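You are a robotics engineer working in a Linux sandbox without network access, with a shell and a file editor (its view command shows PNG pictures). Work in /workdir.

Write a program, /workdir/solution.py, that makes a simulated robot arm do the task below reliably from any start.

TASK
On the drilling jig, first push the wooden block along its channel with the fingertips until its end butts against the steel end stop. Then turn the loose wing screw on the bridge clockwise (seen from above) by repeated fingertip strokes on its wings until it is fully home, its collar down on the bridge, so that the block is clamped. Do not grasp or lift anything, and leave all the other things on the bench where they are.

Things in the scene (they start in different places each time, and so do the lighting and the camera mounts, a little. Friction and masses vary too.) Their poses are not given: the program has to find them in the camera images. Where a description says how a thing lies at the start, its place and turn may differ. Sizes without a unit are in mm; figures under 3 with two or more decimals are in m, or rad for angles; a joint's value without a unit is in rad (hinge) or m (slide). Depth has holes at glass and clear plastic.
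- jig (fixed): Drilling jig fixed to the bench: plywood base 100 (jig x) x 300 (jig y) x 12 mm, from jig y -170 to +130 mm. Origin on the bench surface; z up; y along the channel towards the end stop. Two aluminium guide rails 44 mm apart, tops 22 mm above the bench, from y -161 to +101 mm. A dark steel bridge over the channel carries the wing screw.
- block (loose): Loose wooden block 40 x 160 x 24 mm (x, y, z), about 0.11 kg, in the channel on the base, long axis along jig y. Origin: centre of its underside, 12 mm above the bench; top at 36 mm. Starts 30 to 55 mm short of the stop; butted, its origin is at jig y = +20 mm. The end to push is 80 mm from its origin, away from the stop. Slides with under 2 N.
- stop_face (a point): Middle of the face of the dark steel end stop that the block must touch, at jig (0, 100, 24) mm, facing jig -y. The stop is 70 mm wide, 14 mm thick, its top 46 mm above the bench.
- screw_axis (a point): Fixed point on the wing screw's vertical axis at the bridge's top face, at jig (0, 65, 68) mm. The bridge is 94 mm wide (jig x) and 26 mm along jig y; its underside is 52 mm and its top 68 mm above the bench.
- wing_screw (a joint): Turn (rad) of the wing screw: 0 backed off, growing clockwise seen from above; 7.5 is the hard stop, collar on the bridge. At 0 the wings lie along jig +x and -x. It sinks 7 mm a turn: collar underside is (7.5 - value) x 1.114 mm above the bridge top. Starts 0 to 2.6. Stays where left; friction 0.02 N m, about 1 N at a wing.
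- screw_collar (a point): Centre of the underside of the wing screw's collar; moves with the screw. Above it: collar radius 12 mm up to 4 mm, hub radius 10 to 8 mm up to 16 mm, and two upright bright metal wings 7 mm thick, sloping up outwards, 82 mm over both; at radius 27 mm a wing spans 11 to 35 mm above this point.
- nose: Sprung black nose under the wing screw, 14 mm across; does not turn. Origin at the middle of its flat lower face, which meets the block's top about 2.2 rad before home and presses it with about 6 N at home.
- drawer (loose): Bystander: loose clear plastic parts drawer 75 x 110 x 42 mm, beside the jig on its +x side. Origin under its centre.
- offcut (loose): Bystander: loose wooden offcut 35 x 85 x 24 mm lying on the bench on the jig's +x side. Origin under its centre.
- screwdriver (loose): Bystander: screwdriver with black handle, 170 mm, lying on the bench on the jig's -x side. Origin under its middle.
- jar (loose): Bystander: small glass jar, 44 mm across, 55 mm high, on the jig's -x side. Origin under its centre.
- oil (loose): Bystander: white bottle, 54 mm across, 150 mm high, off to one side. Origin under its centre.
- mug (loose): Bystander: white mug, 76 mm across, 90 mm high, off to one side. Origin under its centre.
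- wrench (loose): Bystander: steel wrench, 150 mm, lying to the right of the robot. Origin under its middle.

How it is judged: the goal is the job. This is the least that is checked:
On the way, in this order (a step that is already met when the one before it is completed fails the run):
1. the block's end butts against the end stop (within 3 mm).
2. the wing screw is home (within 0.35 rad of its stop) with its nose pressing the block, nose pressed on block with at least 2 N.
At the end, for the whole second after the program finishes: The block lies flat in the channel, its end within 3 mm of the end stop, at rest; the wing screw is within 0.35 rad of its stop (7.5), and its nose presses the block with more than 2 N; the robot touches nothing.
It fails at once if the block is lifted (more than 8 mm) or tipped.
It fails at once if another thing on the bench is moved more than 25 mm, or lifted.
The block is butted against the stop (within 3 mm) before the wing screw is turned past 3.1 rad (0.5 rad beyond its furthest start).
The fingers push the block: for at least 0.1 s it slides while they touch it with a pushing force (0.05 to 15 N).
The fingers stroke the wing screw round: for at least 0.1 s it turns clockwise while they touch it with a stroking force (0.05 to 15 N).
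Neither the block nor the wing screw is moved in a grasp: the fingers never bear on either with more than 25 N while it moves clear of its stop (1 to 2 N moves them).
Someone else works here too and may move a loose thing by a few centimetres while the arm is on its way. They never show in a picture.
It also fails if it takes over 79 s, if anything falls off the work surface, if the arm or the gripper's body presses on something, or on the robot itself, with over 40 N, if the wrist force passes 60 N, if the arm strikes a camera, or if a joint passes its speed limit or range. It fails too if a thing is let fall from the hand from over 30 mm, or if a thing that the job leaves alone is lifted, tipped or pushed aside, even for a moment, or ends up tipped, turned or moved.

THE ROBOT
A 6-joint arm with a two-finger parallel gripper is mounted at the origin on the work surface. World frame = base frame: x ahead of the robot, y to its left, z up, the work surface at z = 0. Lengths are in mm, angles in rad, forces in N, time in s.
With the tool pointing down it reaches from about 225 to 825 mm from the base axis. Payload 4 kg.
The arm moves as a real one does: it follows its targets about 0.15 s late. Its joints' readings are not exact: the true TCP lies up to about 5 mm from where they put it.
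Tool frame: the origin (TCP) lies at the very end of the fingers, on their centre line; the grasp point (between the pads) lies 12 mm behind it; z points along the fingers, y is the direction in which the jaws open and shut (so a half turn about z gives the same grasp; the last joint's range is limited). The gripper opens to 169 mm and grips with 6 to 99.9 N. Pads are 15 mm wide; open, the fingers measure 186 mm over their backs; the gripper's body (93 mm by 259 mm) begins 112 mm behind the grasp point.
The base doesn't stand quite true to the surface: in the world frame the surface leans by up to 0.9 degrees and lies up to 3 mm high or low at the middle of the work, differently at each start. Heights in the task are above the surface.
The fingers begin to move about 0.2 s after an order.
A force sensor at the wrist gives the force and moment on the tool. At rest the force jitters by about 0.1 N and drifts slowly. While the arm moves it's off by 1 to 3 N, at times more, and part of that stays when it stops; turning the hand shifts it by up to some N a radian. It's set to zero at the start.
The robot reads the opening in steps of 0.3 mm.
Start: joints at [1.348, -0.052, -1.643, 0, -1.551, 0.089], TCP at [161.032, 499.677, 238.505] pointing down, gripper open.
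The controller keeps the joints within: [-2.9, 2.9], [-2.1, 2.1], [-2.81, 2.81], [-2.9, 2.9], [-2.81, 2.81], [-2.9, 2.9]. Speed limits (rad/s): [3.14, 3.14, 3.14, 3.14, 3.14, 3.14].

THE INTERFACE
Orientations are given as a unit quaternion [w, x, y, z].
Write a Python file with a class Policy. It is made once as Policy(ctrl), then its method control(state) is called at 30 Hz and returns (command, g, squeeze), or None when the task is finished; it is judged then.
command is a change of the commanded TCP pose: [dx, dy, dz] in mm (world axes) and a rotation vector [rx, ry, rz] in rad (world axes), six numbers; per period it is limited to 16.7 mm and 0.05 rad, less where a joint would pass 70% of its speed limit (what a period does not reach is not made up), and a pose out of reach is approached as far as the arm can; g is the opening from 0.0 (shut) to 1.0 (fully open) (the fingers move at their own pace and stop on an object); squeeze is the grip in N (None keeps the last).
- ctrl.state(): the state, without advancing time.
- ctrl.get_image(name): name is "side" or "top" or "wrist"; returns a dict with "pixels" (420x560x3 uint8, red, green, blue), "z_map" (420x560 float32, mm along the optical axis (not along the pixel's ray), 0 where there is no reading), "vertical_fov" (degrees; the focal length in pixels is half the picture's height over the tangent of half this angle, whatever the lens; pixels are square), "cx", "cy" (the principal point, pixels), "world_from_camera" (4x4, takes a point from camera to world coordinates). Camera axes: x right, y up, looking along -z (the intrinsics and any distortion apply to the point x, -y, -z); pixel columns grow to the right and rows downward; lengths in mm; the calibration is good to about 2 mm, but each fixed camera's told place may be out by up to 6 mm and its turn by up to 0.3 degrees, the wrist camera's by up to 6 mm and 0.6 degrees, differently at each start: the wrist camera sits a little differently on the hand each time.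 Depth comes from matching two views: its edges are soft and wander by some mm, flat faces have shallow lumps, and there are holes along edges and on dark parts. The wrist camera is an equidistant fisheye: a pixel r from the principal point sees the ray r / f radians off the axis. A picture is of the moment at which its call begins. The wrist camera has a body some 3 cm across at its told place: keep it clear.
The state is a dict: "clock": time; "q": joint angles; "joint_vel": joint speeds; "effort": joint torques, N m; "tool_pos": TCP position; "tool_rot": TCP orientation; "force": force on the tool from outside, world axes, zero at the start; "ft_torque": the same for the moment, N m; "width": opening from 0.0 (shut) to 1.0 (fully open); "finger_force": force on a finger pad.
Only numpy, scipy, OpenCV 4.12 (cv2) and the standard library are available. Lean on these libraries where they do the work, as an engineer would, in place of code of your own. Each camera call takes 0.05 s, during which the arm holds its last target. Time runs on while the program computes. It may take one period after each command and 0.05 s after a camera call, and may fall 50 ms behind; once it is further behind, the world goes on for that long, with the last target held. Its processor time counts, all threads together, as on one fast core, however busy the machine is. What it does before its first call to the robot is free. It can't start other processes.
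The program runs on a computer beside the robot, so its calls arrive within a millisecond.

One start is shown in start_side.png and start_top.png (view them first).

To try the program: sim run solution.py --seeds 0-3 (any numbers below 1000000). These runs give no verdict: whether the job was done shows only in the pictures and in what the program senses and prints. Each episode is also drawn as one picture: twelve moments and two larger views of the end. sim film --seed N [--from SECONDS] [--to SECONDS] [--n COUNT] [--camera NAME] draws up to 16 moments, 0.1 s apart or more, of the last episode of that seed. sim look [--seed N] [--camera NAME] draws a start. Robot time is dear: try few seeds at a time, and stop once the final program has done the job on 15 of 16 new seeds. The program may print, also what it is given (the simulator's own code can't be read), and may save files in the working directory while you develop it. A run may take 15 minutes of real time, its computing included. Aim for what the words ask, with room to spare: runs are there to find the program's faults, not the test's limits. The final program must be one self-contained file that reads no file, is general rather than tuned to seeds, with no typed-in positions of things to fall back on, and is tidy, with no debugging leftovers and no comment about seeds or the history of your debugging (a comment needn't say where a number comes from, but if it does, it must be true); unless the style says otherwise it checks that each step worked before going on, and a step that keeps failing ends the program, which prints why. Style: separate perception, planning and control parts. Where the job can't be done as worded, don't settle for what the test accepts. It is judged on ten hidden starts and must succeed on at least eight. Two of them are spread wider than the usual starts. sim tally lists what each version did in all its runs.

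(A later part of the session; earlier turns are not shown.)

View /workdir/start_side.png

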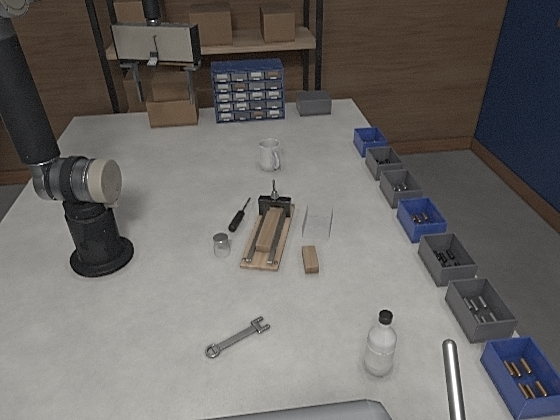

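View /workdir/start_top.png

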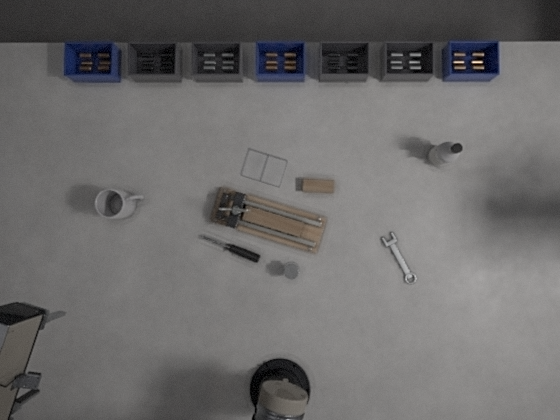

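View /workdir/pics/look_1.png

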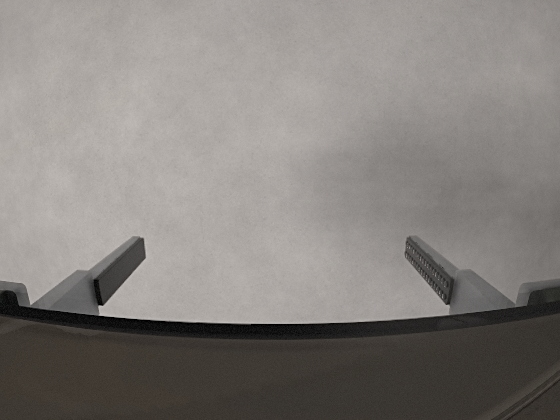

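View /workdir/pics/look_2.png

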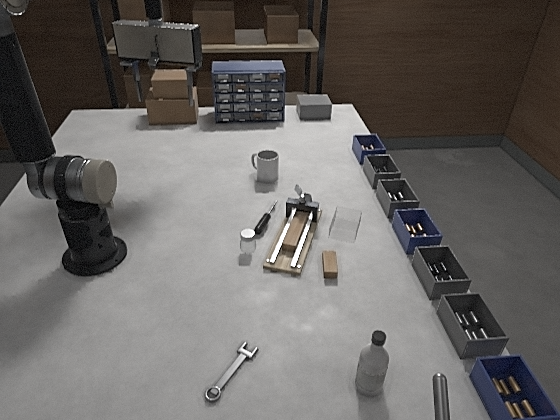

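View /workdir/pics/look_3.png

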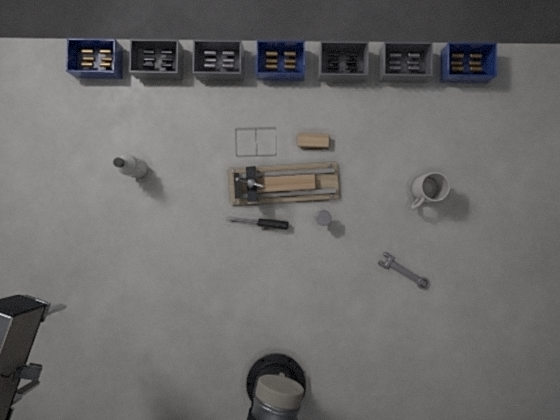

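```bash
cd /workdir; mkdir -p data; cat > probe.py <<'E'
import numpy as np, pickle, time, os
from scipy.spatial.transform import Rotation as Rot
def R_of(q): return Rot.from_quat([q[1],q[2],q[3],q[0]])
class Policy:
    def __init__(s,ctrl):
        s.c=ctrl; s.log=[]; s.gen=s.run(); s.st=ctrl.state()
        s.p=np.array(s.st['tool_pos'],float); s.R=R_of(s.st['tool_rot']); s.g=1.
    def snap(s,names):
        for n in names: s.log.append((n,s.c.state(),s.c.get_image(n)))
    def move(s,p,R,T):
        n=int(T*30); p0=s.p.copy(); rv=(R*s.R.inv()).as_rotvec(); u0=0
        for i in range(1,n+1):
            u=.5-.5*np.cos(np.pi*i/n)
            yield np.r_[(np.array(p)-p0)*(u-u0),rv*(u-u0)]; u0=u
        s.p=np.array(p,float); s.R=R
        for i in range(15): yield np.zeros(6)
    def run(s):
        print(s.st, s.R.as_matrix())
        s.snap(['top','side','wrist'])
        print(s.log[-1][2]['world_from_camera'])
        s.g=0
        def down(a): return Rot.from_euler('z',a)*Rot.from_euler('x',np.pi)
        yield from s.move([450,50,230],s.R,2.5)
        s.snap(['wrist','side']); print(s.st['q'],s.st['force'])
        x=s.R.as_matrix()[:,0]; a=np.arctan2(x[1],x[0])
        yield from s.move([450,50,170],down(a),1)
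        s.snap(['wrist']); print(s.st['q'],s.st['force'])
        yield from s.move([450,50,170],down(a-1.2),1.5)
        s.snap(['wrist','side','top']); print(s.st['q'],s.st['force'])
        pickle.dump(s.log,open('data/p_%d.pkl'%len(os.listdir('data')),'wb'))
    def control(s,st):
        s.st=st
        c=next(s.gen,None)
        return None if c is None else (c,s.g,20)
E
sim run probe.py --seeds 0-1; ls data
```

```text
seed 0: ran (8.25 s)
  peaks (forces smoothed over 0.04 s; joint_speed as a share of its limit): {'wrist_N': 1.33, 'joint_speed': 0.39}
  printed:
    {'clock': 0.0, 'q': array([ 1.3474854 , -0.05252634, -1.64532794,  0.0035277 , -1.54920174,
            0.08873994]), 'joint_vel': array([ 7.93480037e-04, -5.25931124e-04, -1.55826842e-03, -5.04356869e-04,
           -4.13452731e-04,  6.35642868e-05]), 'effort': array([-2.17418731e-02, -2.51382039e+01,  2.21151821e+01, -1.35132455e+00,
           -5.69640097e-02,  9.85528150e-02]), 'tool_pos': array([159.79992706, 499.73989955, 237.17732327]), 'tool_rot': array([-0.00119284,  0.80841826,  0.58860578, -0.0013149 ]), 'force': array([0., 0., 0.]), 'ft_torque': array([-4.09593247e-05, -5.76310784e-04,  3.48616387e-04]), 'finger_force': 0.0, 'width': 1.0001419446415898} [[ 3.07083004e-01  9.51676188e-01 -3.53021403e-03]
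     [ 9.51682461e-01 -3.07083617e-01  3.80710738e-04]
     [-7.21757548e-04 -3.47655258e-03 -9.99993696e-01]]
    [[ 9.51072638e-01  3.00204284e-01  7.30631598e-02  1.83223012e+02]
     [-3.08947826e-01  9.26699378e-01  2.13961454e-01  5.74092086e+02]
     [-3.47543949e-03 -2.26065589e-01  9.74105883e-01  4.61830472e+02]
     [ 0.00000000e+00  0.00000000e+00  0.00000000e+00  1.00000000e+00]]
    [ 2.14847218e-01 -2.30038432e-01 -1.81532337e+00 -5.53254799e-04
     -1.55652186e+00 -1.04619697e+00] [ 0.22689271 -0.06020785 -0.68361425]
    [ 2.13334302e-01 -2.22671366e-01 -1.91958256e+00 -4.63571529e-04
     -1.44108165e+00 -1.04497916e+00] [-0.22609567 -0.29027495  0.19723593]
    [ 0.21600703 -0.21954915 -1.91880654 -0.00352942 -1.44316578  0.15830785] [ 0.4245287  -0.5782831   0.11602524]
seed 1: ran (8.25 s)
  peaks (forces smoothed over 0.04 s; joint_speed as a share of its limit): {'wrist_N': 1.07, 'joint_speed': 0.39}
  printed:
    {'clock': 0.0, 'q': array([ 1.3493114 , -0.05001698, -1.64532518,  0.00343815, -1.54921152,
            0.08723122]), 'joint_vel': array([-0.00037552,  0.00097409, -0.00083261, -0.00014518,  0.00073648,
            0.00139849]), 'effort': array([-2.99011183e-01, -2.06364388e+01,  2.21565032e+01, -1.35358519e+00,
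           -4.66241955e-03,  1.47383217e-02]), 'tool_pos': array([158.92201656, 500.02623619, 235.871718  ]), 'tool_rot': array([-3.30894338e-04,  8.07435623e-01,  5.89951370e-01, -2.23295347e-03]), 'force': array([0., 0., 0.]), 'ft_torque': array([0.00667977, 0.00445292, 0.00251701]), 'finger_force': 0.0, 'width': 1.0001419446415898} [[ 0.30390479  0.95269403 -0.00399636]
     [ 0.95269698 -0.30391454 -0.00210032]
     [-0.00321551 -0.00316902 -0.99998981]]
    [[ 9.52104355e-01  2.96979590e-01  7.28039797e-02  1.82200972e+02]
     [-3.05756880e-01  9.27139010e-01  2.16624066e-01  5.75012367e+02]
     [-3.16648337e-03 -2.28509035e-01  9.73536643e-01  4.60322342e+02]
     [ 0.00000000e+00  0.00000000e+00  0.00000000e+00  1.00000000e+00]]
    [ 2.12384930e-01 -2.27940161e-01 -1.81118123e+00 -5.79340262e-04
     -1.56019480e+00 -1.04718614e+00] [0.02912997 0.49314    0.07362992]
    [ 2.10767055e-01 -2.21648390e-01 -1.91609125e+00  1.22636794e-03
     -1.44257788e+00 -1.04831768e+00] [-0.07076916  0.38891427 -0.0889127 ]
    [ 0.21481451 -0.22034501 -1.916635   -0.00326221 -1.44282231  0.15724206] [-0.60352454  0.37049535 -0.38221971]
seed 0 drawn, picture: /workdir/pics/film_2_0.png
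seed 1 drawn, picture: /workdir/pics/film_2_1.png
2 run
p_0.pkl
p_1.pkl
```

```bash
cd /workdir; cat > viewd.py <<'E'
import pickle,cv2,numpy as np,sys
L=pickle.load(open(sys.argv[1],'rb'))
rows=[]
for i in map(int,sys.argv[2].split(',')):
    n,st,im=L[i]
    print(n,im['vertical_fov'],im['cx'],im['cy'],im['world_from_camera'].round(3),st['tool_pos'],st['width'])
    z=im['z_map']; H,W=z.shape; f=H/2/np.tan(np.radians(im['vertical_fov'])/2)
    u,v=np.meshgrid(np.arange(W)-im['cx'],np.arange(H)-im['cy']); x=u/f;y=v/f
    if n=='wrist':
        r=np.hypot(x,y)+1e-9;k=np.tan(r)/r;x=x*k;y=y*k
    P=np.stack([x*z,-y*z,-z],-1)@im['world_from_camera'][:3,:3].T+im['world_from_camera'][:3,3]
    h=cv2.applyColorMap(np.clip((P[...,2]+10)*2,0,255).astype(np.uint8),cv2.COLORMAP_TURBO);h[z==0]=0
    rows.append(np.hstack([im['pixels'][...,::-1],h]))
cv2.imwrite('pics/v.png',cv2.resize(np.vstack(rows),None,fx=1.4,fy=1.4))
E
python3 viewd.py data/p_0.pkl 0,5,6
```

View /workdir/pics/v.png

View /workdir/pics/film_2_0.png

```text
top 50.44219788951076 284.16717159590814 204.17650035042624 [[ 1.500000e-02  9.980000e-01 -5.500000e-02  4.454990e+02]
 [-1.000000e+00  1.600000e-02  2.500000e-02  5.376000e+00]
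 [ 2.600000e-02  5.500000e-02  9.980000e-01  1.209092e+03]
 [ 0.000000e+00  0.000000e+00  0.000000e+00  1.000000e+00]] [158.92201656 500.02623619 235.871718  ] 1.0001419446415898
wrist 58.235471063530404 278.4310217829653 204.40776678545274 [[ 9.51000e-01  3.02000e-01  6.50000e-02  4.73839e+02]
 [-3.09000e-01  9.27000e-01  2.12000e-01  1.23595e+02]
 [ 3.00000e-03 -2.22000e-01  9.75000e-01  3.97707e+02]
 [ 0.00000e+00  0.00000e+00  0.00000e+00  1.00000e+00]] [452.175009    49.63380562 172.74674671] 0.0018452803406671396
wrist 58.235471063530404 278.4310217829653 204.40776678545274 [[ 5.60000e-02  9.73000e-01  2.22000e-01  5.28839e+02]
 [-9.98000e-01  5.40000e-02  1.50000e-02  5.60960e+01]
 [ 3.00000e-03 -2.22000e-01  9.75000e-01  3.97031e+02]
 [ 0.00000e+00  0.00000e+00  0.00000e+00  1.00000e+00]] [451.95465444  49.677698   172.09860203] 0.0018452803406671396
```

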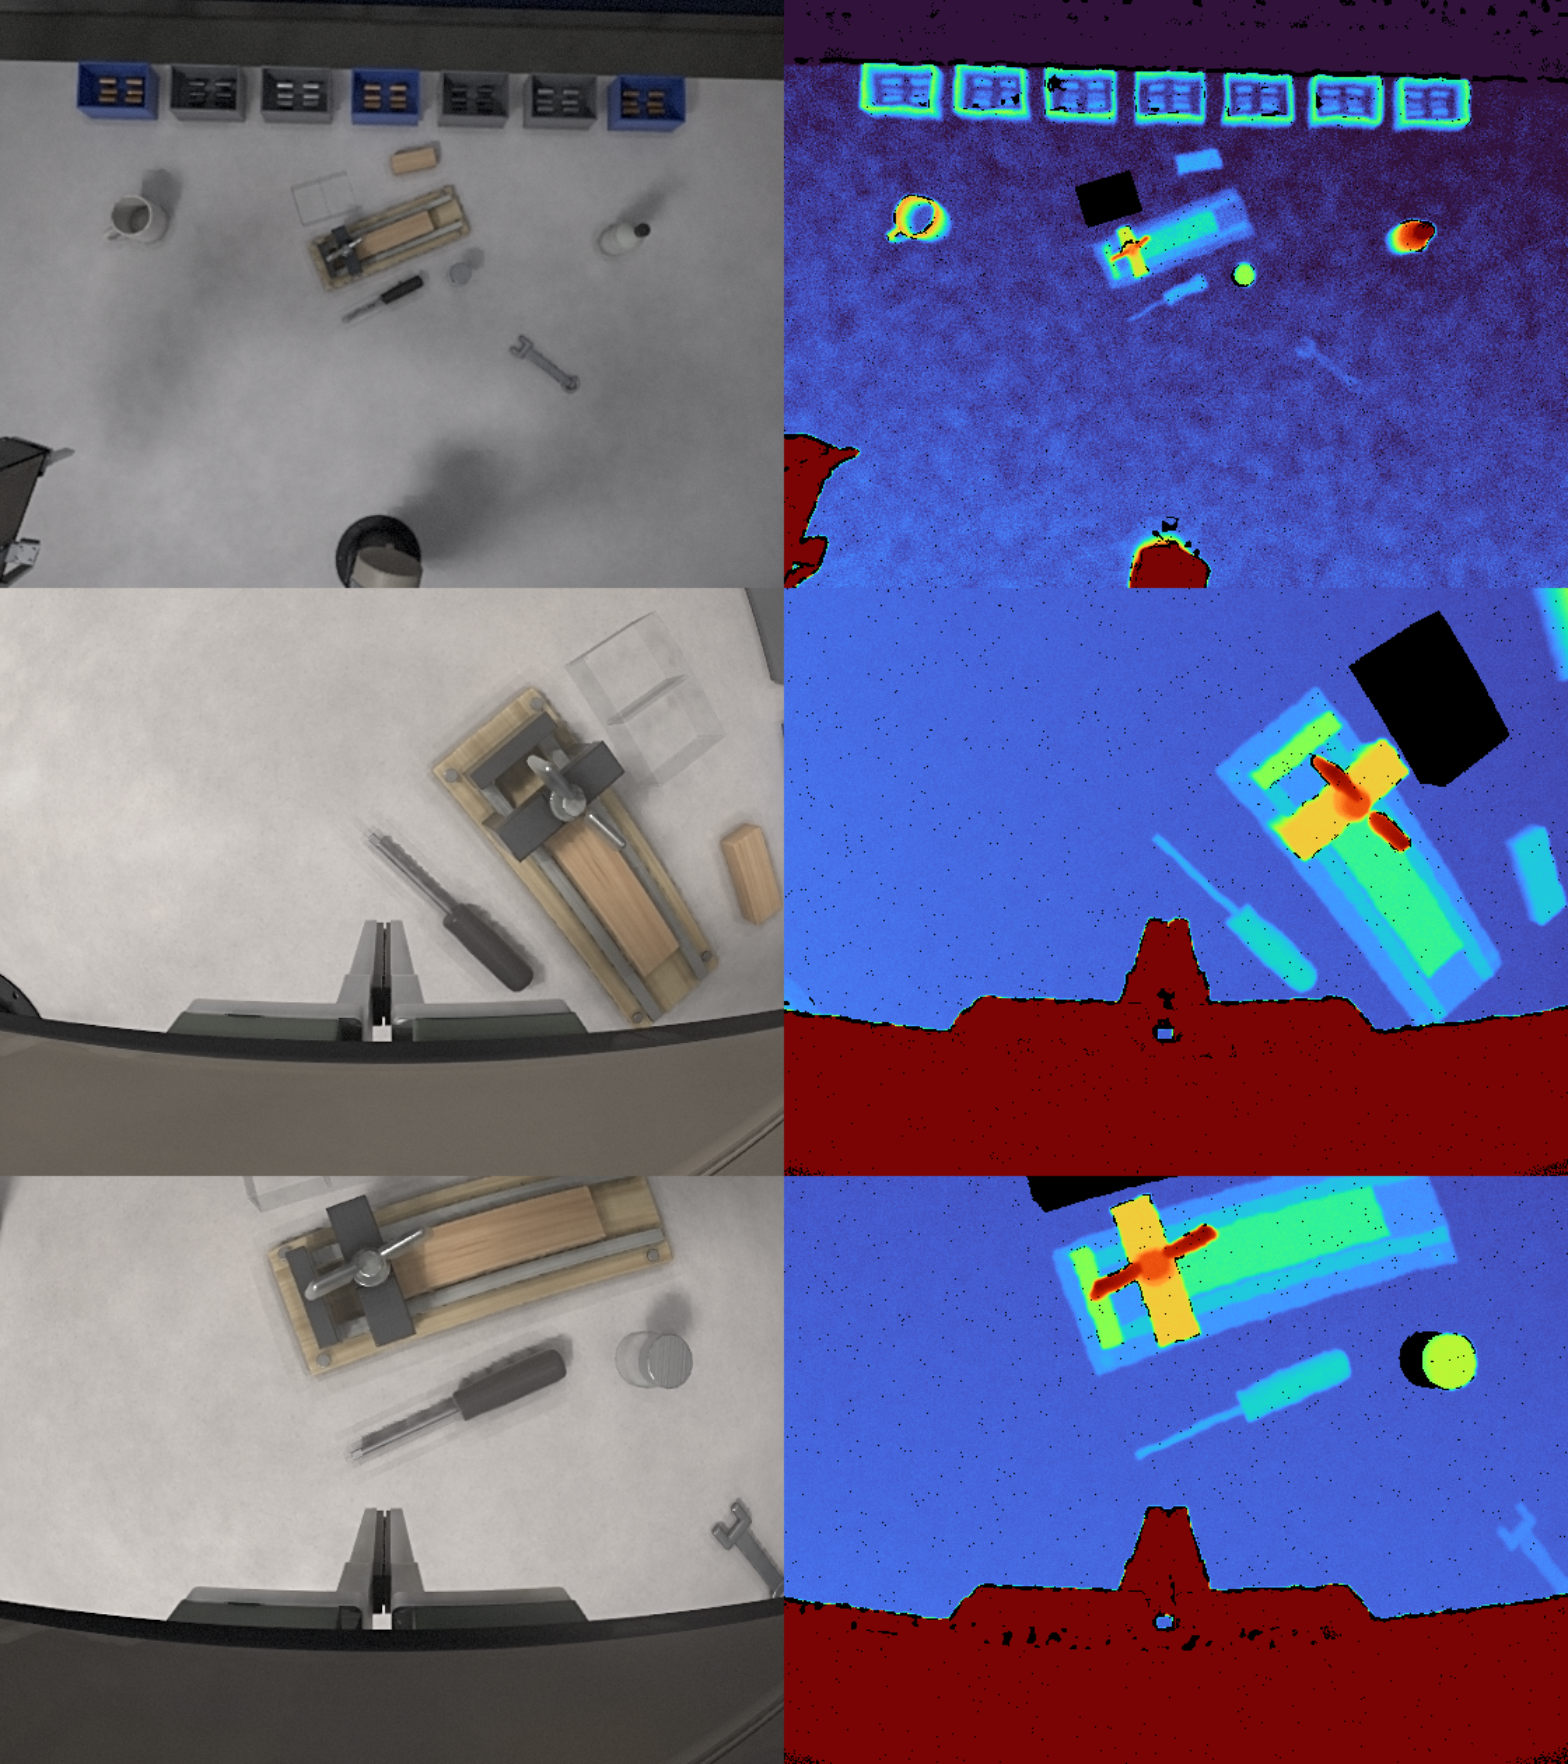

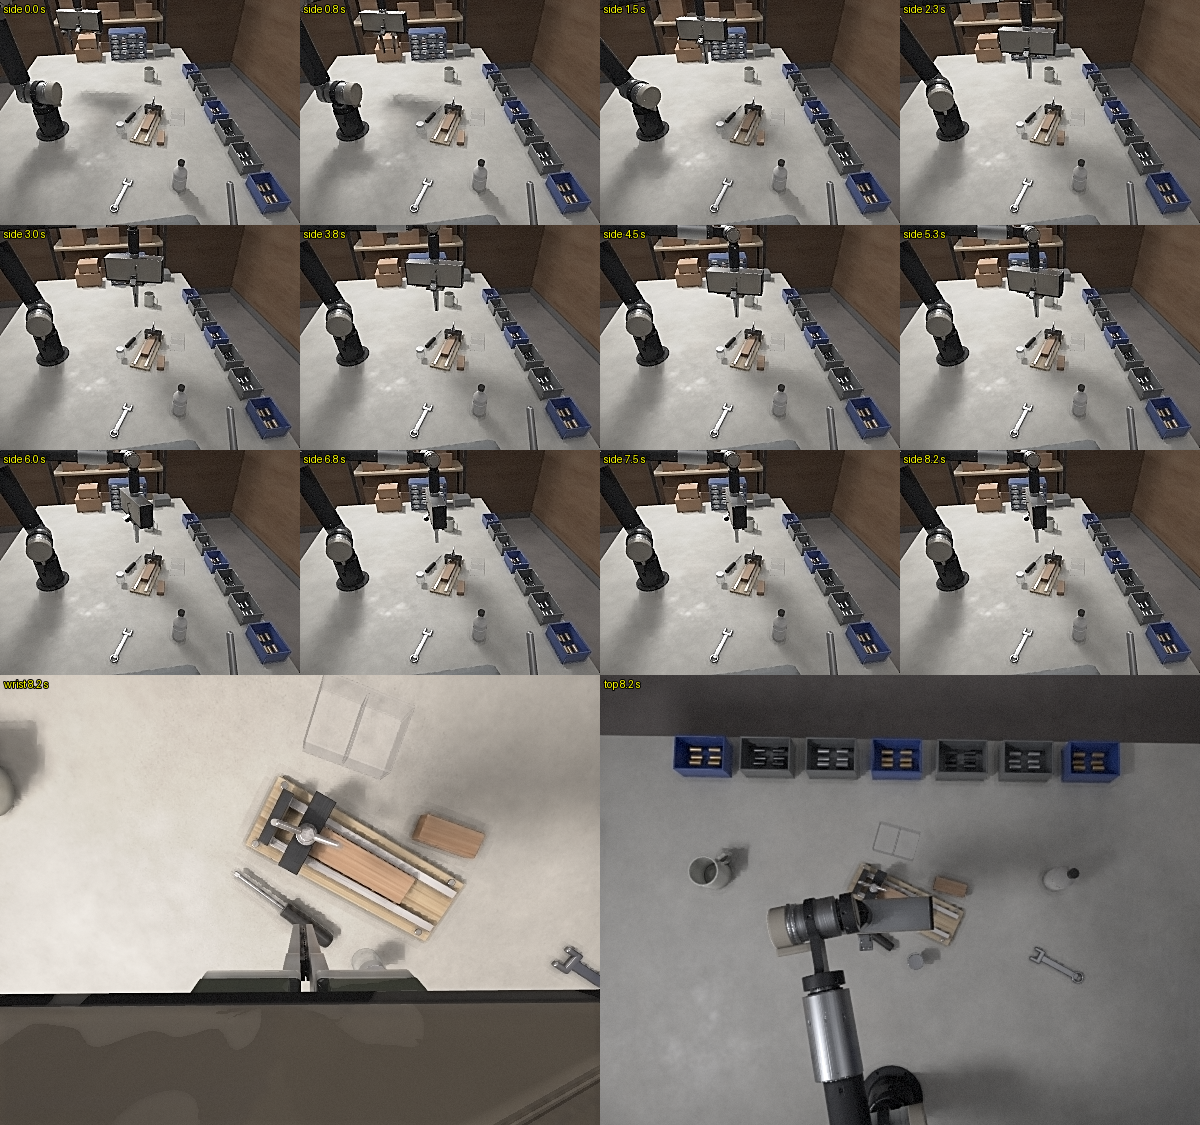

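```bash
cd /workdir; cat > common.py <<'E'
import pickle,cv2,numpy as np,sys
from scipy.spatial.transform import Rotation as Rot
np.set_printoptions(suppress=True,precision=2,linewidth=200)
def cloud(n,im):
    z=im['z_map']; H,W=z.shape; f=H/2/np.tan(np.radians(im['vertical_fov'])/2)
    u,v=np.meshgrid(np.arange(W)-im['cx'],np.arange(H)-im['cy']); x=u/f;y=v/f
    if n=='wrist':
        r=np.hypot(x,y)+1e-9;k=np.tan(r)/r;x=x*k;y=y*k
    return np.stack([x*z,-y*z,-z],-1)@im['world_from_camera'][:3,:3].T+im['world_from_camera'][:3,3]
def R_of(q): return Rot.from_quat([q[1],q[2],q[3],q[0]])
def scat(a,b,ra,rb,s=6):
    img=np.full((int((rb[1]-rb[0])*s),int((ra[1]-ra[0])*s),3),255,np.uint8)
    for g in range(int(np.ceil(ra[0]/10))*10,ra[1],10): cv2.line(img,(int((g-ra[0])*s),0),(int((g-ra[0])*s),9999),(200,200,200) if g else (0,0,255))
    for g in range(int(np.ceil(rb[0]/10))*10,rb[1],10): cv2.line(img,(0,int((rb[1]-g)*s)),(9999,int((rb[1]-g)*s)),(200,200,200) if g else (0,0,255))
    for x,y in zip(a,b): cv2.circle(img,(int((x-ra[0])*s),int((rb[1]-y)*s)),1,(0,0,0),-1)
    return img
E
cat > fing.py <<'E'
from common import *
rows=[]
for f in (0,1):
  L=pickle.load(open(f'data/p_{f}.pkl','rb'))
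  r=[]
  for i in (2,3,5,6):
    n,st,im=L[i]; P=cloud(n,im)[im['z_map']>0]; R=R_of(st['tool_rot']).as_matrix()
    T=(P-st['tool_pos'])@R
    M=im['world_from_camera']; print((M[:3,3]-st['tool_pos'])@R, Rot.from_matrix(R.T@M[:3,:3]).as_rotvec(degrees=True))
    T=T[(T[:,2]<20)&(T[:,2]>-90)]
    if i==5: r+=[scat(T[:,1],T[:,2],(-40,40),(-90,15),5),scat(T[:,0],T[:,2],(-30,30),(-90,15),5)]
    if i==2: r+=[scat(T[:,1],T[:,2],(60,120),(-90,15),5),scat(T[:,0],T[:,2],(-30,30),(-90,15),5)]
  r.append(cv2.resize(L[5][2]['pixels'][225:330,245:305,::-1],None,fx=5,fy=5,interpolation=cv2.INTER_CUBIC))
  rows.append(np.hstack(r))
cv2.imwrite('pics/v.png',np.vstack(rows))
E
python3 fing.py
```

View /workdir/pics/v.png

```text
[  77.79   -1.32 -224.71] [120.27 120.5   13.76]
[  77.79   -1.32 -224.71] [120.27 120.5   13.76]
[  77.79   -1.32 -224.71] [120.27 120.5   13.76]
[  77.79   -1.32 -224.71] [120.27 120.5   13.76]
[  77.79   -1.32 -224.7 ] [120.27 120.5   13.76]
[  77.79   -1.32 -224.7 ] [120.27 120.5   13.76]
[  77.79   -1.32 -224.7 ] [120.27 120.5   13.76]
[  77.79   -1.32 -224.7 ] [120.27 120.5   13.76]
```

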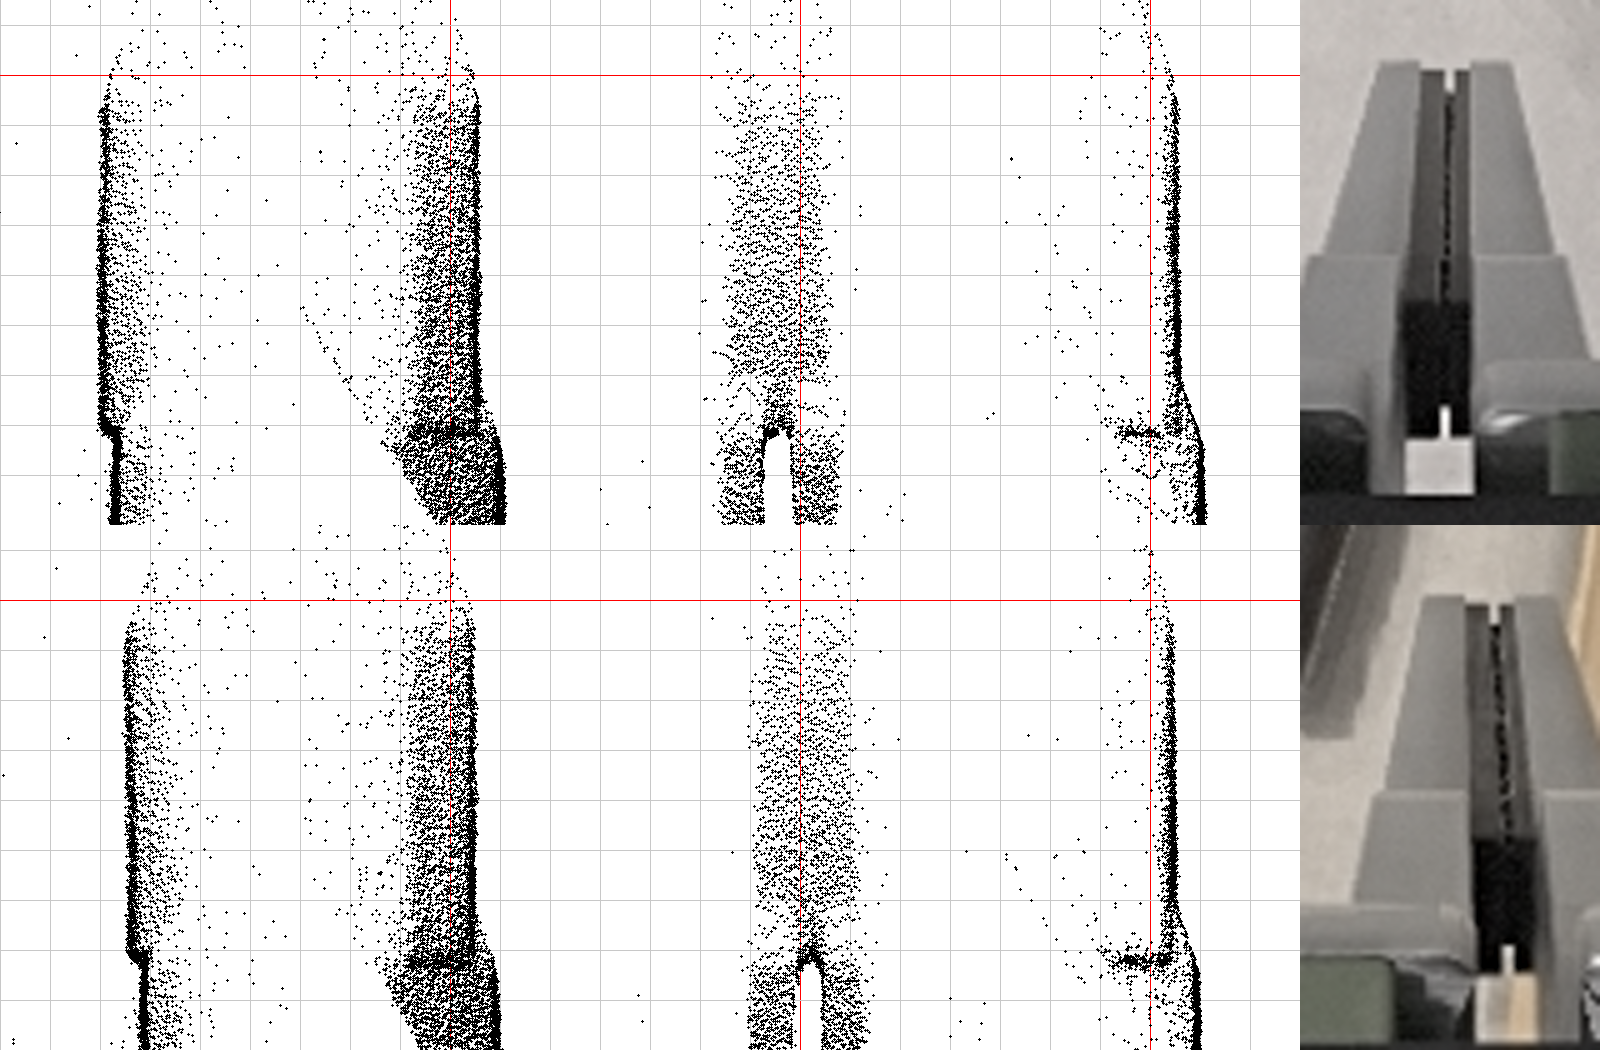

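```bash
cd /workdir; cat > solution.py <<'E'
"""Butt the block against the jig's end stop, then stroke the wing screw home.

The fingers stay shut throughout and serve as one fingertip. The program looks
at the jig, does one push or one stroke, and looks again until the job is done.
Lengths are in mm, angles in rad, forces in N and times in s.
"""
from dataclasses import dataclass

import cv2
import numpy as np
from scipy.optimize import least_squares
from scipy.spatial.transform import Rotation


@dataclass(frozen=True)
class Face:
    """A level rectangular top face, in the jig's frame."""
    x: float
    y: float
    half_x: float
    half_y: float
    height: float


BASE = Face(0, -20, 50, 150, 12)
RAILS = (Face(-27, -30, 5, 131, 22), Face(27, -30, 5, 131, 22))
BLOCK_MIDDLE = Face(0, -10, 20, 50, 36)     # covered by the block all along its travel
STOP = Face(0, 107, 35, 7, 46)
BRIDGE = Face(0, 65, 47, 13, 68)
BLOCK_TOP = BLOCK_MIDDLE.height
BUTTED_END_Y = -60.0                        # the pushed end, when the block is at the stop
SCREW_AXIS = np.array([BRIDGE.x, BRIDGE.y])
SCREW_HOME = 7.5
SCREW_MID_START = 1.3
SCREW_SINK = 1.114                          # mm per rad
NOSE_CONTACT = SCREW_HOME - 2.2
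WING_HALF_THICKNESS = 3.5
TIP_HALF_SIZE = np.array([7.5, 8.5])        # the shut fingers, along tool x and y
REACH = (225.0, 825.0)
PERIOD = 1 / 30


class StepFailed(Exception):
    """A step cannot be completed; the message says why."""


def tool_rotation(state):
    return Rotation.from_quat(state["tool_rot"], scalar_first=True)


def collar_height(turn):
    return BRIDGE.height + (SCREW_HOME - turn) * SCREW_SINK


# ------------------------------------------------------------------ perception

@dataclass(frozen=True)
class Frame:
    """A rigid frame in the world."""
    origin: np.ndarray
    axes: np.ndarray

    def to_world(self, points):
        return np.asarray(points) @ self.axes.T + self.origin

    def to_local(self, points):
        return (np.asarray(points) - self.origin) @ self.axes

    def moved(self, x, y, yaw):
        """This frame shifted and turned within its own xy plane."""
        return Frame(self.to_world([x, y, 0]),
                     self.axes @ Rotation.from_euler("z", yaw).as_matrix())

    def laid_on(self, plane):
        """The nearest frame whose xy plane is that of another frame."""
        x, y, _ = plane.to_local(self.origin)
        heading = self.axes[:, 0] @ plane.axes
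        return plane.moved(x, y, np.arctan2(heading[1], heading[0]))


@dataclass(frozen=True)
class Cloud:
    """A depth picture as world points, with the viewpoint and a flag on smooth pixels."""
    points: np.ndarray
    smooth: np.ndarray
    eye: np.ndarray

    @staticmethod
    def from_image(image, fisheye):
        depth = image["z_map"]
        rows, cols = depth.shape
        focal = rows / 2 / np.tan(np.radians(image["vertical_fov"]) / 2)
        x, y = np.meshgrid((np.arange(cols) - image["cx"]) / focal,
                           (np.arange(rows) - image["cy"]) / focal)
        if fisheye:
            angle = np.maximum(np.hypot(x, y), 1e-9)
            stretch = np.tan(angle) / angle
            x, y = x * stretch, y * stretch
        valid = depth > 0
        in_camera = np.column_stack([x[valid], -y[valid], -np.ones(valid.sum())])
        pose = np.asarray(image["world_from_camera"])
        points = (in_camera * depth[valid, None]) @ pose[:3, :3].T + pose[:3, 3]
        relief = cv2.morphologyEx(cv2.medianBlur(depth, 3), cv2.MORPH_GRADIENT,
                                  np.ones((3, 3), np.uint8))
        return Cloud(points, relief[valid] < 3.0, pose[:3, 3])

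    def shifted(self, offset):
        return Cloud(self.points + offset, self.smooth, self.eye + offset)


def fit_bench(cloud):
    """A frame whose xy plane is the bench surface."""
    points = cloud.points[::7]
    points = points[np.abs(points[:, 2]) < 25]
    if len(points) < 1000:
        raise StepFailed("the bench is not in view")
    terms = np.column_stack([points[:, :2], np.ones(len(points))])
    plane = np.array([0, 0, np.median(points[:, 2])])
    for band in (8, 5, 3, 3):
        near = np.abs(terms @ plane - points[:, 2]) < band
        plane = np.linalg.lstsq(terms[near], points[near, 2], rcond=None)[0]
    tilt, _ = Rotation.align_vectors([-plane[0], -plane[1], 1], [0, 0, 1])
    return Frame(np.array([0, 0, plane[2]]), tilt.as_matrix())


def outside(face, points, margin=0.0):
    """How far each point lies outside a face's outline grown by a margin."""
    excess = np.abs(points[..., :2] - [face.x, face.y]) - [face.half_x, face.half_y] - margin
    return np.linalg.norm(np.maximum(excess, 0), axis=-1)


class JigFinder:
    """Finds the jig roughly, by matching its relief to an overhead height map."""
    CELL = 5.0
    RADIUS = 38     # cells
    MAX_MISFIT = 0.35

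    def __init__(self):
        steps = np.arange(-self.RADIUS, self.RADIUS + 1) * self.CELL
        grid = np.stack(np.meshgrid(steps, steps, indexing="ij"), axis=-1)
        self.templates = []
        for yaw in np.radians(np.arange(0, 360, 5)):
            cells = grid @ Rotation.from_euler("z", yaw).as_matrix()[:2, :2]
            relief = np.zeros(cells.shape[:2], np.float32)
            for face in (BASE, *RAILS, BLOCK_MIDDLE, STOP, BRIDGE):
                relief[outside(face, cells) == 0] = face.height
            mask = (outside(BASE, cells, margin=10) == 0).astype(np.float32)
            self.templates.append((yaw, cv2.GaussianBlur(relief, (3, 3), 0), mask))

    def find(self, cloud):
        bench = fit_bench(cloud)
        points = bench.to_local(cloud.points)
        points = points[(points[:, 2] > -20) & (np.hypot(*points[:, :2].T) < REACH[1] + 100)]
        corner = points[:, :2].min(axis=0)
        index = tuple(np.round((points[:, :2] - corner) / self.CELL).astype(int).T)
        heights = np.zeros([i.max() + 1 for i in index], np.float32)
        np.maximum.at(heights, index, np.minimum(points[:, 2], BRIDGE.height))

        matches = []
        for yaw, relief, mask in self.templates:
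            cost = cv2.matchTemplate(heights, relief, cv2.TM_SQDIFF, mask=mask)
            least, _, (col, row), _ = cv2.minMaxLoc(cost)
            matches.append((least / np.sum(relief ** 2), row, col, yaw))
        misfit, row, col, yaw = min(matches)
        if misfit > self.MAX_MISFIT:
            raise StepFailed(f"nothing on the bench looks like the jig (misfit {misfit:.2f})")
        x, y = corner + (np.array([row, col]) + self.RADIUS) * self.CELL
        return bench.moved(x, y, yaw)


def camera_offset(cloud, state):
    """The shift, in the tool frame, that puts the shut fingers where they really are."""
    points = Frame(state["tool_pos"], tool_rotation(state).as_matrix()).to_local(cloud.points)
    fingers = points[(np.abs(points[:, :2]) < 22).all(axis=1)
                     & (points[:, 2] > -50) & (points[:, 2] < -12)]
    if len(fingers) < 200:
        raise StepFailed("the wrist camera does not see the fingers")
    near_side = np.percentile(fingers[:, 0], 65)
    middle = np.mean(np.percentile(fingers[:, 1], [10, 90]))
    return np.array([TIP_HALF_SIZE[0] - near_side, -middle, 0.0])


def refine_jig(cloud, guess):
    """Fit the outlines of the base, the stop and the bridge to a close view."""
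    jig = guess.laid_on(fit_bench(cloud))
    smooth = cloud.points[cloud.smooth]
    for gate in (25, 4):
        points = jig.to_local(smooth)
        groups = []
        for face in (BASE, STOP, BRIDGE):
            level = points[np.abs(points[:, 2] - face.height) < 3]
            level = level[outside(face, level) < gate]
            groups.append((face, level[::1 + len(level) // 2000, :2]))
        if len(groups[-1][1]) < 300:
            raise StepFailed("the bridge is not seen")

        def overhang(pose):
            turn = Rotation.from_euler("z", pose[2]).as_matrix()[:2, :2]
            return np.concatenate([outside(face, (level - pose[:2]) @ turn, margin=-3)
                                   for face, level in groups])

        fit = least_squares(overhang, np.zeros(3), loss="soft_l1", f_scale=2,
                            x_scale=[1, 1, 0.01], ftol=1e-4, max_nfev=30)
        jig = jig.moved(*fit.x)
    if np.mean(fit.fun > 5) > 0.03:
        raise StepFailed("the close view does not fit the jig's shape")
    return jig


def find_block_end(cloud, jig):
    """The jig y of the block's pushed end."""
    points, eye = jig.to_local(cloud.points), jig.to_local(cloud.eye)
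    points = points[(np.abs(points[:, 0]) < 14) & (points[:, 2] < BLOCK_TOP + 4)
                    & (outside(BASE, points) == 0) & (points[:, 1] < BRIDGE.y - 25)]
    # Blurred edge pixels trail off along their rays: slide them back up to the top face.
    along_ray = (BLOCK_TOP - eye[2]) / (points[:, 2] - eye[2])
    y = np.maximum(points[:, 1], eye[1] + along_ray * (points[:, 1] - eye[1]))
    order = np.argsort(y)
    high = points[order, 2] > (BASE.height + BLOCK_TOP) / 2
    if high.sum() < 300:
        raise StepFailed("the block is not seen in the channel")
    split = np.argmin(np.cumsum(np.where(high, 1, -1)))
    return y[order][split] if split > 60 else None


def find_screw_turn(cloud, jig, expected):
    """The screw's turn. The wings repeat every half turn: take the value nearest the expected."""
    points = jig.to_local(cloud.points)
    offsets = points[:, :2] - SCREW_AXIS
    radius = np.linalg.norm(offsets, axis=1)
    above = points[:, 2] - BRIDGE.height
    wings = offsets[(radius > 15) & (radius < 45) & (above > 20) & (above < 55)]
    if len(wings) < 60:
        raise StepFailed("the screw's wings are not seen")
    spread, axes = np.linalg.eigh(wings.T @ wings)
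    if spread[0] > 0.1 * spread[1]:
        raise StepFailed("the screw's wings do not show as a line")
    turn = -np.arctan2(axes[1, 1], axes[0, 1])
    return turn + np.pi * np.round((expected - turn) / np.pi)


# -------------------------------------------------------------------- planning

TRANSIT_HEIGHT = 235.0      # above everything on the bench
CLEAR_HEIGHT = 135.0        # above the wings
OVERVIEW = np.array([0.0, -55.0, 160.0])
CHANNEL_VIEW = np.array([0.0, -140.0, 100.0])
PUSH_HEIGHT = 23.0
PUSH_RUN_UP = 14.0
STROKE_RADIUS = 30.0
STROKE_HEIGHT = 16.0        # above the collar's underside
STROKE_RUN_UP = 1.0         # rad behind the wing
LONGEST_STROKE = 2.0
STOP_MARGIN = 7.0           # a hard stop is felt for this far either side of its expected place


@dataclass(frozen=True)
class Sweep:
    """A fingertip path in the jig's frame, and whether it should end on a hard stop."""
    path: np.ndarray
    to_stop: bool


def plan_hand_yaw(jig):
    """Hand across the channel, camera towards the bridge if the last joint allows it."""
    bearing = np.arctan2(jig.origin[1], jig.origin[0])
    along = np.arctan2(jig.axes[1, 1], jig.axes[0, 1])
    twist = (along - bearing + np.pi) % (2 * np.pi) - np.pi
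    if abs(twist) > 2.5:
        twist -= np.pi * np.sign(twist)
    return bearing + twist


def plan_push(end_y):
    start = end_y - TIP_HALF_SIZE[0] - PUSH_RUN_UP
    finish = BUTTED_END_Y - TIP_HALF_SIZE[0] + STOP_MARGIN
    return Sweep(np.array([[0, start, PUSH_HEIGHT], [0, finish, PUSH_HEIGHT]]), True)


def fingertip_lag(turn):
    """The angle by which the fingertip's centre trails the wing that it touches."""
    reach = TIP_HALF_SIZE @ np.abs([np.cos(turn), np.sin(turn)])
    return np.arcsin((reach + WING_HALF_THICKNESS) / STROKE_RADIUS)


def plan_stroke(turn):
    """The next of equal clockwise arcs that take the screw home, and the turn it leads to."""
    strokes = max(1, int(np.ceil((SCREW_HOME - turn) / LONGEST_STROKE)))
    goal = turn + (SCREW_HOME - turn) / strokes
    to_stop = strokes == 1
    finish = goal - fingertip_lag(goal) + (STOP_MARGIN / STROKE_RADIUS if to_stop else 0)
    angles = np.linspace(turn - STROKE_RUN_UP, finish, 60)
    if np.sin(angles.mean()) < 0:       # use the wing on the near side of the bridge
        angles += np.pi
    arc = SCREW_AXIS + STROKE_RADIUS * np.column_stack([np.cos(angles), -np.sin(angles)])
    height = np.full(len(arc), collar_height(goal) + STROKE_HEIGHT)
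    return Sweep(np.column_stack([arc, height]), to_stop), goal


# --------------------------------------------------------------------- control

class Arm:
    """Motions, written as generators that yield one command per period."""
    TRAVEL_SPEED = 250.0
    TRAVEL_ACCELERATION = 900.0
    TURN_SPEED = 0.8
    LOWER_SPEED = 35.0
    SWEEP_SPEED = 30.0
    FEEL_SPEED = 6.0
    GUARDED_ACCELERATION = 150.0
    CONTACT_FORCE = 7.0
    BACK_OFF = 4.0

    def __init__(self, state):
        self.state = state
        self.target = self.position

    @property
    def position(self):
        return np.array(self.state["tool_pos"], float)

    def step_to(self, point, turn=(0, 0, 0)):
        command = np.concatenate([point - self.target, turn])
        self.target = np.array(point, float)
        return command

    def hold(self, seconds):
        for _ in range(round(seconds / PERIOD)):
            yield np.zeros(6)

    def move(self, goal, yaw=None):
        """A smooth straight move through free space; with a yaw, the hand turns to it."""
        start, turn = self.target, np.zeros(3)
        if yaw is not None:
            wanted = Rotation.from_euler("xz", [np.pi, yaw])
            turn = (wanted * tool_rotation(self.state).inv()).as_rotvec()
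        distance = np.linalg.norm(goal - start)
        duration = max(distance / self.TRAVEL_SPEED, np.linalg.norm(turn) / self.TURN_SPEED,
                       np.pi * np.sqrt(distance / 2 / self.TRAVEL_ACCELERATION), PERIOD)
        phase = np.linspace(0, np.pi, int(np.ceil(duration / PERIOD)) + 1)
        progress = (1 - np.cos(phase)) / 2
        for done, step in zip(progress[1:], np.diff(progress)):
            yield self.step_to(start + done * (goal - start), step * turn)

    def arrive(self, goal, yaw=None):
        """Move, come to rest, and take up whatever the move fell short by."""
        for _ in range(3):
            yield from self.move(goal, yaw)
            yield from self.hold(0.4)
            self.target = self.position
            if np.linalg.norm(self.position - goal) < 1.5:
                return
        raise StepFailed(f"the arm cannot reach {np.round(goal)}")

    def guarded(self, path, speed, feel_length=0.0):
        """Follow a path, creeping over its last part, until something resists; then back off.

        Returns how far short of the path's end the fingertip was stopped, or None.
        """
        marks = np.concatenate([[0], np.cumsum(np.linalg.norm(np.diff(path, axis=0), axis=1))])

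        def point_at(distance):
            return np.array([np.interp(distance, marks, axis) for axis in path.T])

        def reached():
            samples = np.arange(0, marks[-1], 0.25)
            return samples[np.argmin(np.linalg.norm(point_at(samples).T - self.position, axis=1))]

        rest_force = np.array(self.state["force"])
        distance, pace, waited, shortfall = 0.0, 0.0, 0.0, None
        while waited < 0.3:
            if np.linalg.norm(self.state["force"] - rest_force) > self.CONTACT_FORCE:
                shortfall = marks[-1] - reached()
                yield self.step_to(point_at(marks[-1] - shortfall - self.BACK_OFF))
                yield from self.hold(0.25)
                break
            room = max(marks[-1] - feel_length - distance, 0)
            pace = min(speed, pace + self.GUARDED_ACCELERATION * PERIOD,
                       np.sqrt(self.FEEL_SPEED ** 2 + 2 * self.GUARDED_ACCELERATION * room))
            distance += pace * PERIOD
            waited += PERIOD * (distance >= marks[-1])
            yield self.step_to(point_at(distance))
        if shortfall is None:
            yield from self.move(point_at(marks[-1] - self.BACK_OFF) if len(path) > 2 else path[-1])
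        return shortfall


# ------------------------------------------------------------------------ task

class Policy:
    MAX_GAP = 2.0
    MAX_TURN_LEFT = 0.15
    MAX_PUSHES = 3
    MAX_BAD_STROKES = 3
    LAST_START = 69.0       # no push or stroke is begun after this time
    SQUEEZE = 30.0

    def __init__(self, ctrl):
        self.finder = JigFinder()
        self.ctrl = ctrl
        self.arm = Arm(ctrl.state())
        self.jig = None
        self.hand_yaw = None
        self.turn = SCREW_MID_START
        self.gap = None
        self.commands = self.run()

    def control(self, state):
        self.arm.state = state
        command = next(self.commands, None)
        return None if command is None else (command, 0.0, self.SQUEEZE)

    def run(self):
        try:
            yield from self.approach()
            yield from self.clamp_block()
            print(f"Done: block at the stop (gap {self.gap:.1f} mm), "
                  f"screw home ({self.turn:.2f} rad).")
        except StepFailed as failure:
            print(f"Stopped: {failure}.")
        yield from self.arm.hold(0.2)

    def look(self, measure, camera="wrist"):
        """Measure something in a fresh picture, taking another if it cannot be made out."""
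        for tries_left in (2, 1, 0):
            state = self.ctrl.state()
            cloud = Cloud.from_image(self.ctrl.get_image(camera), fisheye=camera == "wrist")
            try:
                if camera == "wrist":
                    cloud = cloud.shifted(tool_rotation(state).apply(camera_offset(cloud, state)))
                return measure(cloud)
            except StepFailed:
                if not tries_left:
                    raise
            yield from self.arm.hold(0.2)

    def approach(self):
        yield from self.arm.hold(PERIOD)
        self.jig = yield from self.look(self.finder.find, "top")
        self.hand_yaw = plan_hand_yaw(self.jig)
        above = self.jig.to_world([*OVERVIEW[:2], TRANSIT_HEIGHT])
        yield from self.arm.move(above, self.hand_yaw)
        yield from self.arm.hold(0.2)

    def survey(self):
        """From above the jig, measure its pose, the block's gap and the screw's turn."""
        def measure(cloud):
            jig = refine_jig(cloud, self.jig)
            return jig, find_block_end(cloud, jig), find_screw_turn(cloud, jig, self.turn)

        yield from self.arm.arrive(self.jig.to_world(OVERVIEW), self.hand_yaw)
        self.jig, end_y, self.turn = yield from self.look(measure)
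        self.gap = np.inf if end_y is None else BUTTED_END_Y - end_y
        self.hand_yaw = plan_hand_yaw(self.jig)

    def clamp_block(self):
        pass
E
cat > off.py <<'E'
from common import *
import solution as S, time
F=S.JigFinder()
for f in (0,1):
    L=pickle.load(open(f'data/p_{f}.pkl','rb'))
    t=time.process_time(); j=F.find(S.Cloud.from_image(L[0][2],False)); print('top',j.origin,np.degrees(np.arctan2(j.axes[1,0],j.axes[0,0])),time.process_time()-t)
    for i in (3,5,6):
        n,st,im=L[i]; t=time.process_time()
        c=S.Cloud.from_image(im,True); o=S.camera_offset(c,st); c=c.shifted(S.tool_rotation(st).apply(o))
        k=S.refine_jig(c,j); P=k.to_local(c.points)
        print(o,k.to_world([0,65,68]),np.degrees(np.arctan2(k.axes[1,0],k.axes[0,0])).round(2),S.find_block_end(c,k),S.find_screw_turn(c,k,1.3),time.process_time()-t,[np.median(P[(S.outside(fc,P,-3)==0)&(abs(P[:,2]-fc.height)<5),2]).round(1) for fc in (S.BASE,S.BLOCK_MIDDLE,S.STOP,S.BRIDGE)])
        if i==5:
            Q=P[(abs(P[:,0])<70)&(abs(P[:,1])<190)&(P[:,2]<120)]
            img=np.zeros((1140,420,3),np.uint8); col=cv2.applyColorMap(np.clip(Q[:,2]*2.2,0,255).astype(np.uint8),cv2.COLORMAP_TURBO)[:,0]
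            for q,cc in zip(Q[np.argsort(Q[:,2])],col[np.argsort(Q[:,2])]): cv2.circle(img,(int(210+q[0]*3),int(570-q[1]*3)),1,tuple(map(int,cc)),-1)
            for fc in (S.BASE,S.STOP,S.BRIDGE,*S.RAILS): cv2.rectangle(img,(int(210+3*(fc.x-fc.half_x)),int(570-3*(fc.y-fc.half_y))),(int(210+3*(fc.x+fc.half_x)),int(570-3*(fc.y+fc.half_y))),(255,255,255))
            a=-S.find_screw_turn(c,k,1.3); W=Q[Q[:,2]>60]-[0,65,68]; u=W[:,0]*np.cos(a)+W[:,1]*np.sin(a); v=-W[:,0]*np.sin(a)+W[:,1]*np.cos(a)
            s=np.vstack([scat(u[abs(v)<4],W[abs(v)<4,2],(-50,50),(-5,55),5),scat(u[W[:,2]>15],v[W[:,2]>15],(-50,50),(-20,20),5)])
            s=np.vstack([s,np.zeros((1140-len(s),500,3),np.uint8)])
            out=np.hstack([img,s]) if f==0 else np.hstack([out,img,s])
cv2.imwrite('pics/v.png',out)
E
python3 off.py
```

View /workdir/pics/v.png

```text
top [600.82  11.7   -4.04] 25.002361975746922 0.8907118430000001
[2.29 4.38 0.  ] [576.29  65.78  70.76] 22.94 -104.79704673673365 1.4245404582535044 0.6347871129999998 [np.float64(12.3), np.float64(36.1), np.float64(46.0), np.float64(68.3)]
[2.25 4.48 0.  ] [576.58  65.82  70.87] 22.9 -104.9799066130862 1.4207354283390412 0.542630242 [np.float64(12.3), np.float64(36.0), np.float64(46.1), np.float64(68.2)]
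[2.26 4.44 0.  ] [577.52  65.3   70.94] 22.58 -104.0281172468859 1.4204453803200243 0.5725081219999995 [np.float64(12.3), np.float64(36.1), np.float64(46.3), np.float64(68.3)]
top [507.44 -10.16   6.08] -24.999049772636837 0.8296211859999998
[ 2.93 -1.15  0.  ] [533.88  49.38  75.61] -25.31 None 1.4195113117519136 0.4499988529999994 [np.float64(12.3), np.float64(36.1), np.float64(46.0), np.float64(68.2)]
[ 2.97 -1.12  0.  ] [534.54  49.59  75.66] -25.21 None 1.4018605731148575 0.49356467100000057 [np.float64(12.3), np.float64(36.0), np.float64(46.1), np.float64(68.1)]
[ 2.96 -1.08  0.  ] [536.21  49.32  76.18] -25.36 -91.6607922393811 1.4148122005300419 0.5405538269999992 [np.float64(12.2), np.float64(36.1), np.float64(46.1), np.float64(68.2)]
```

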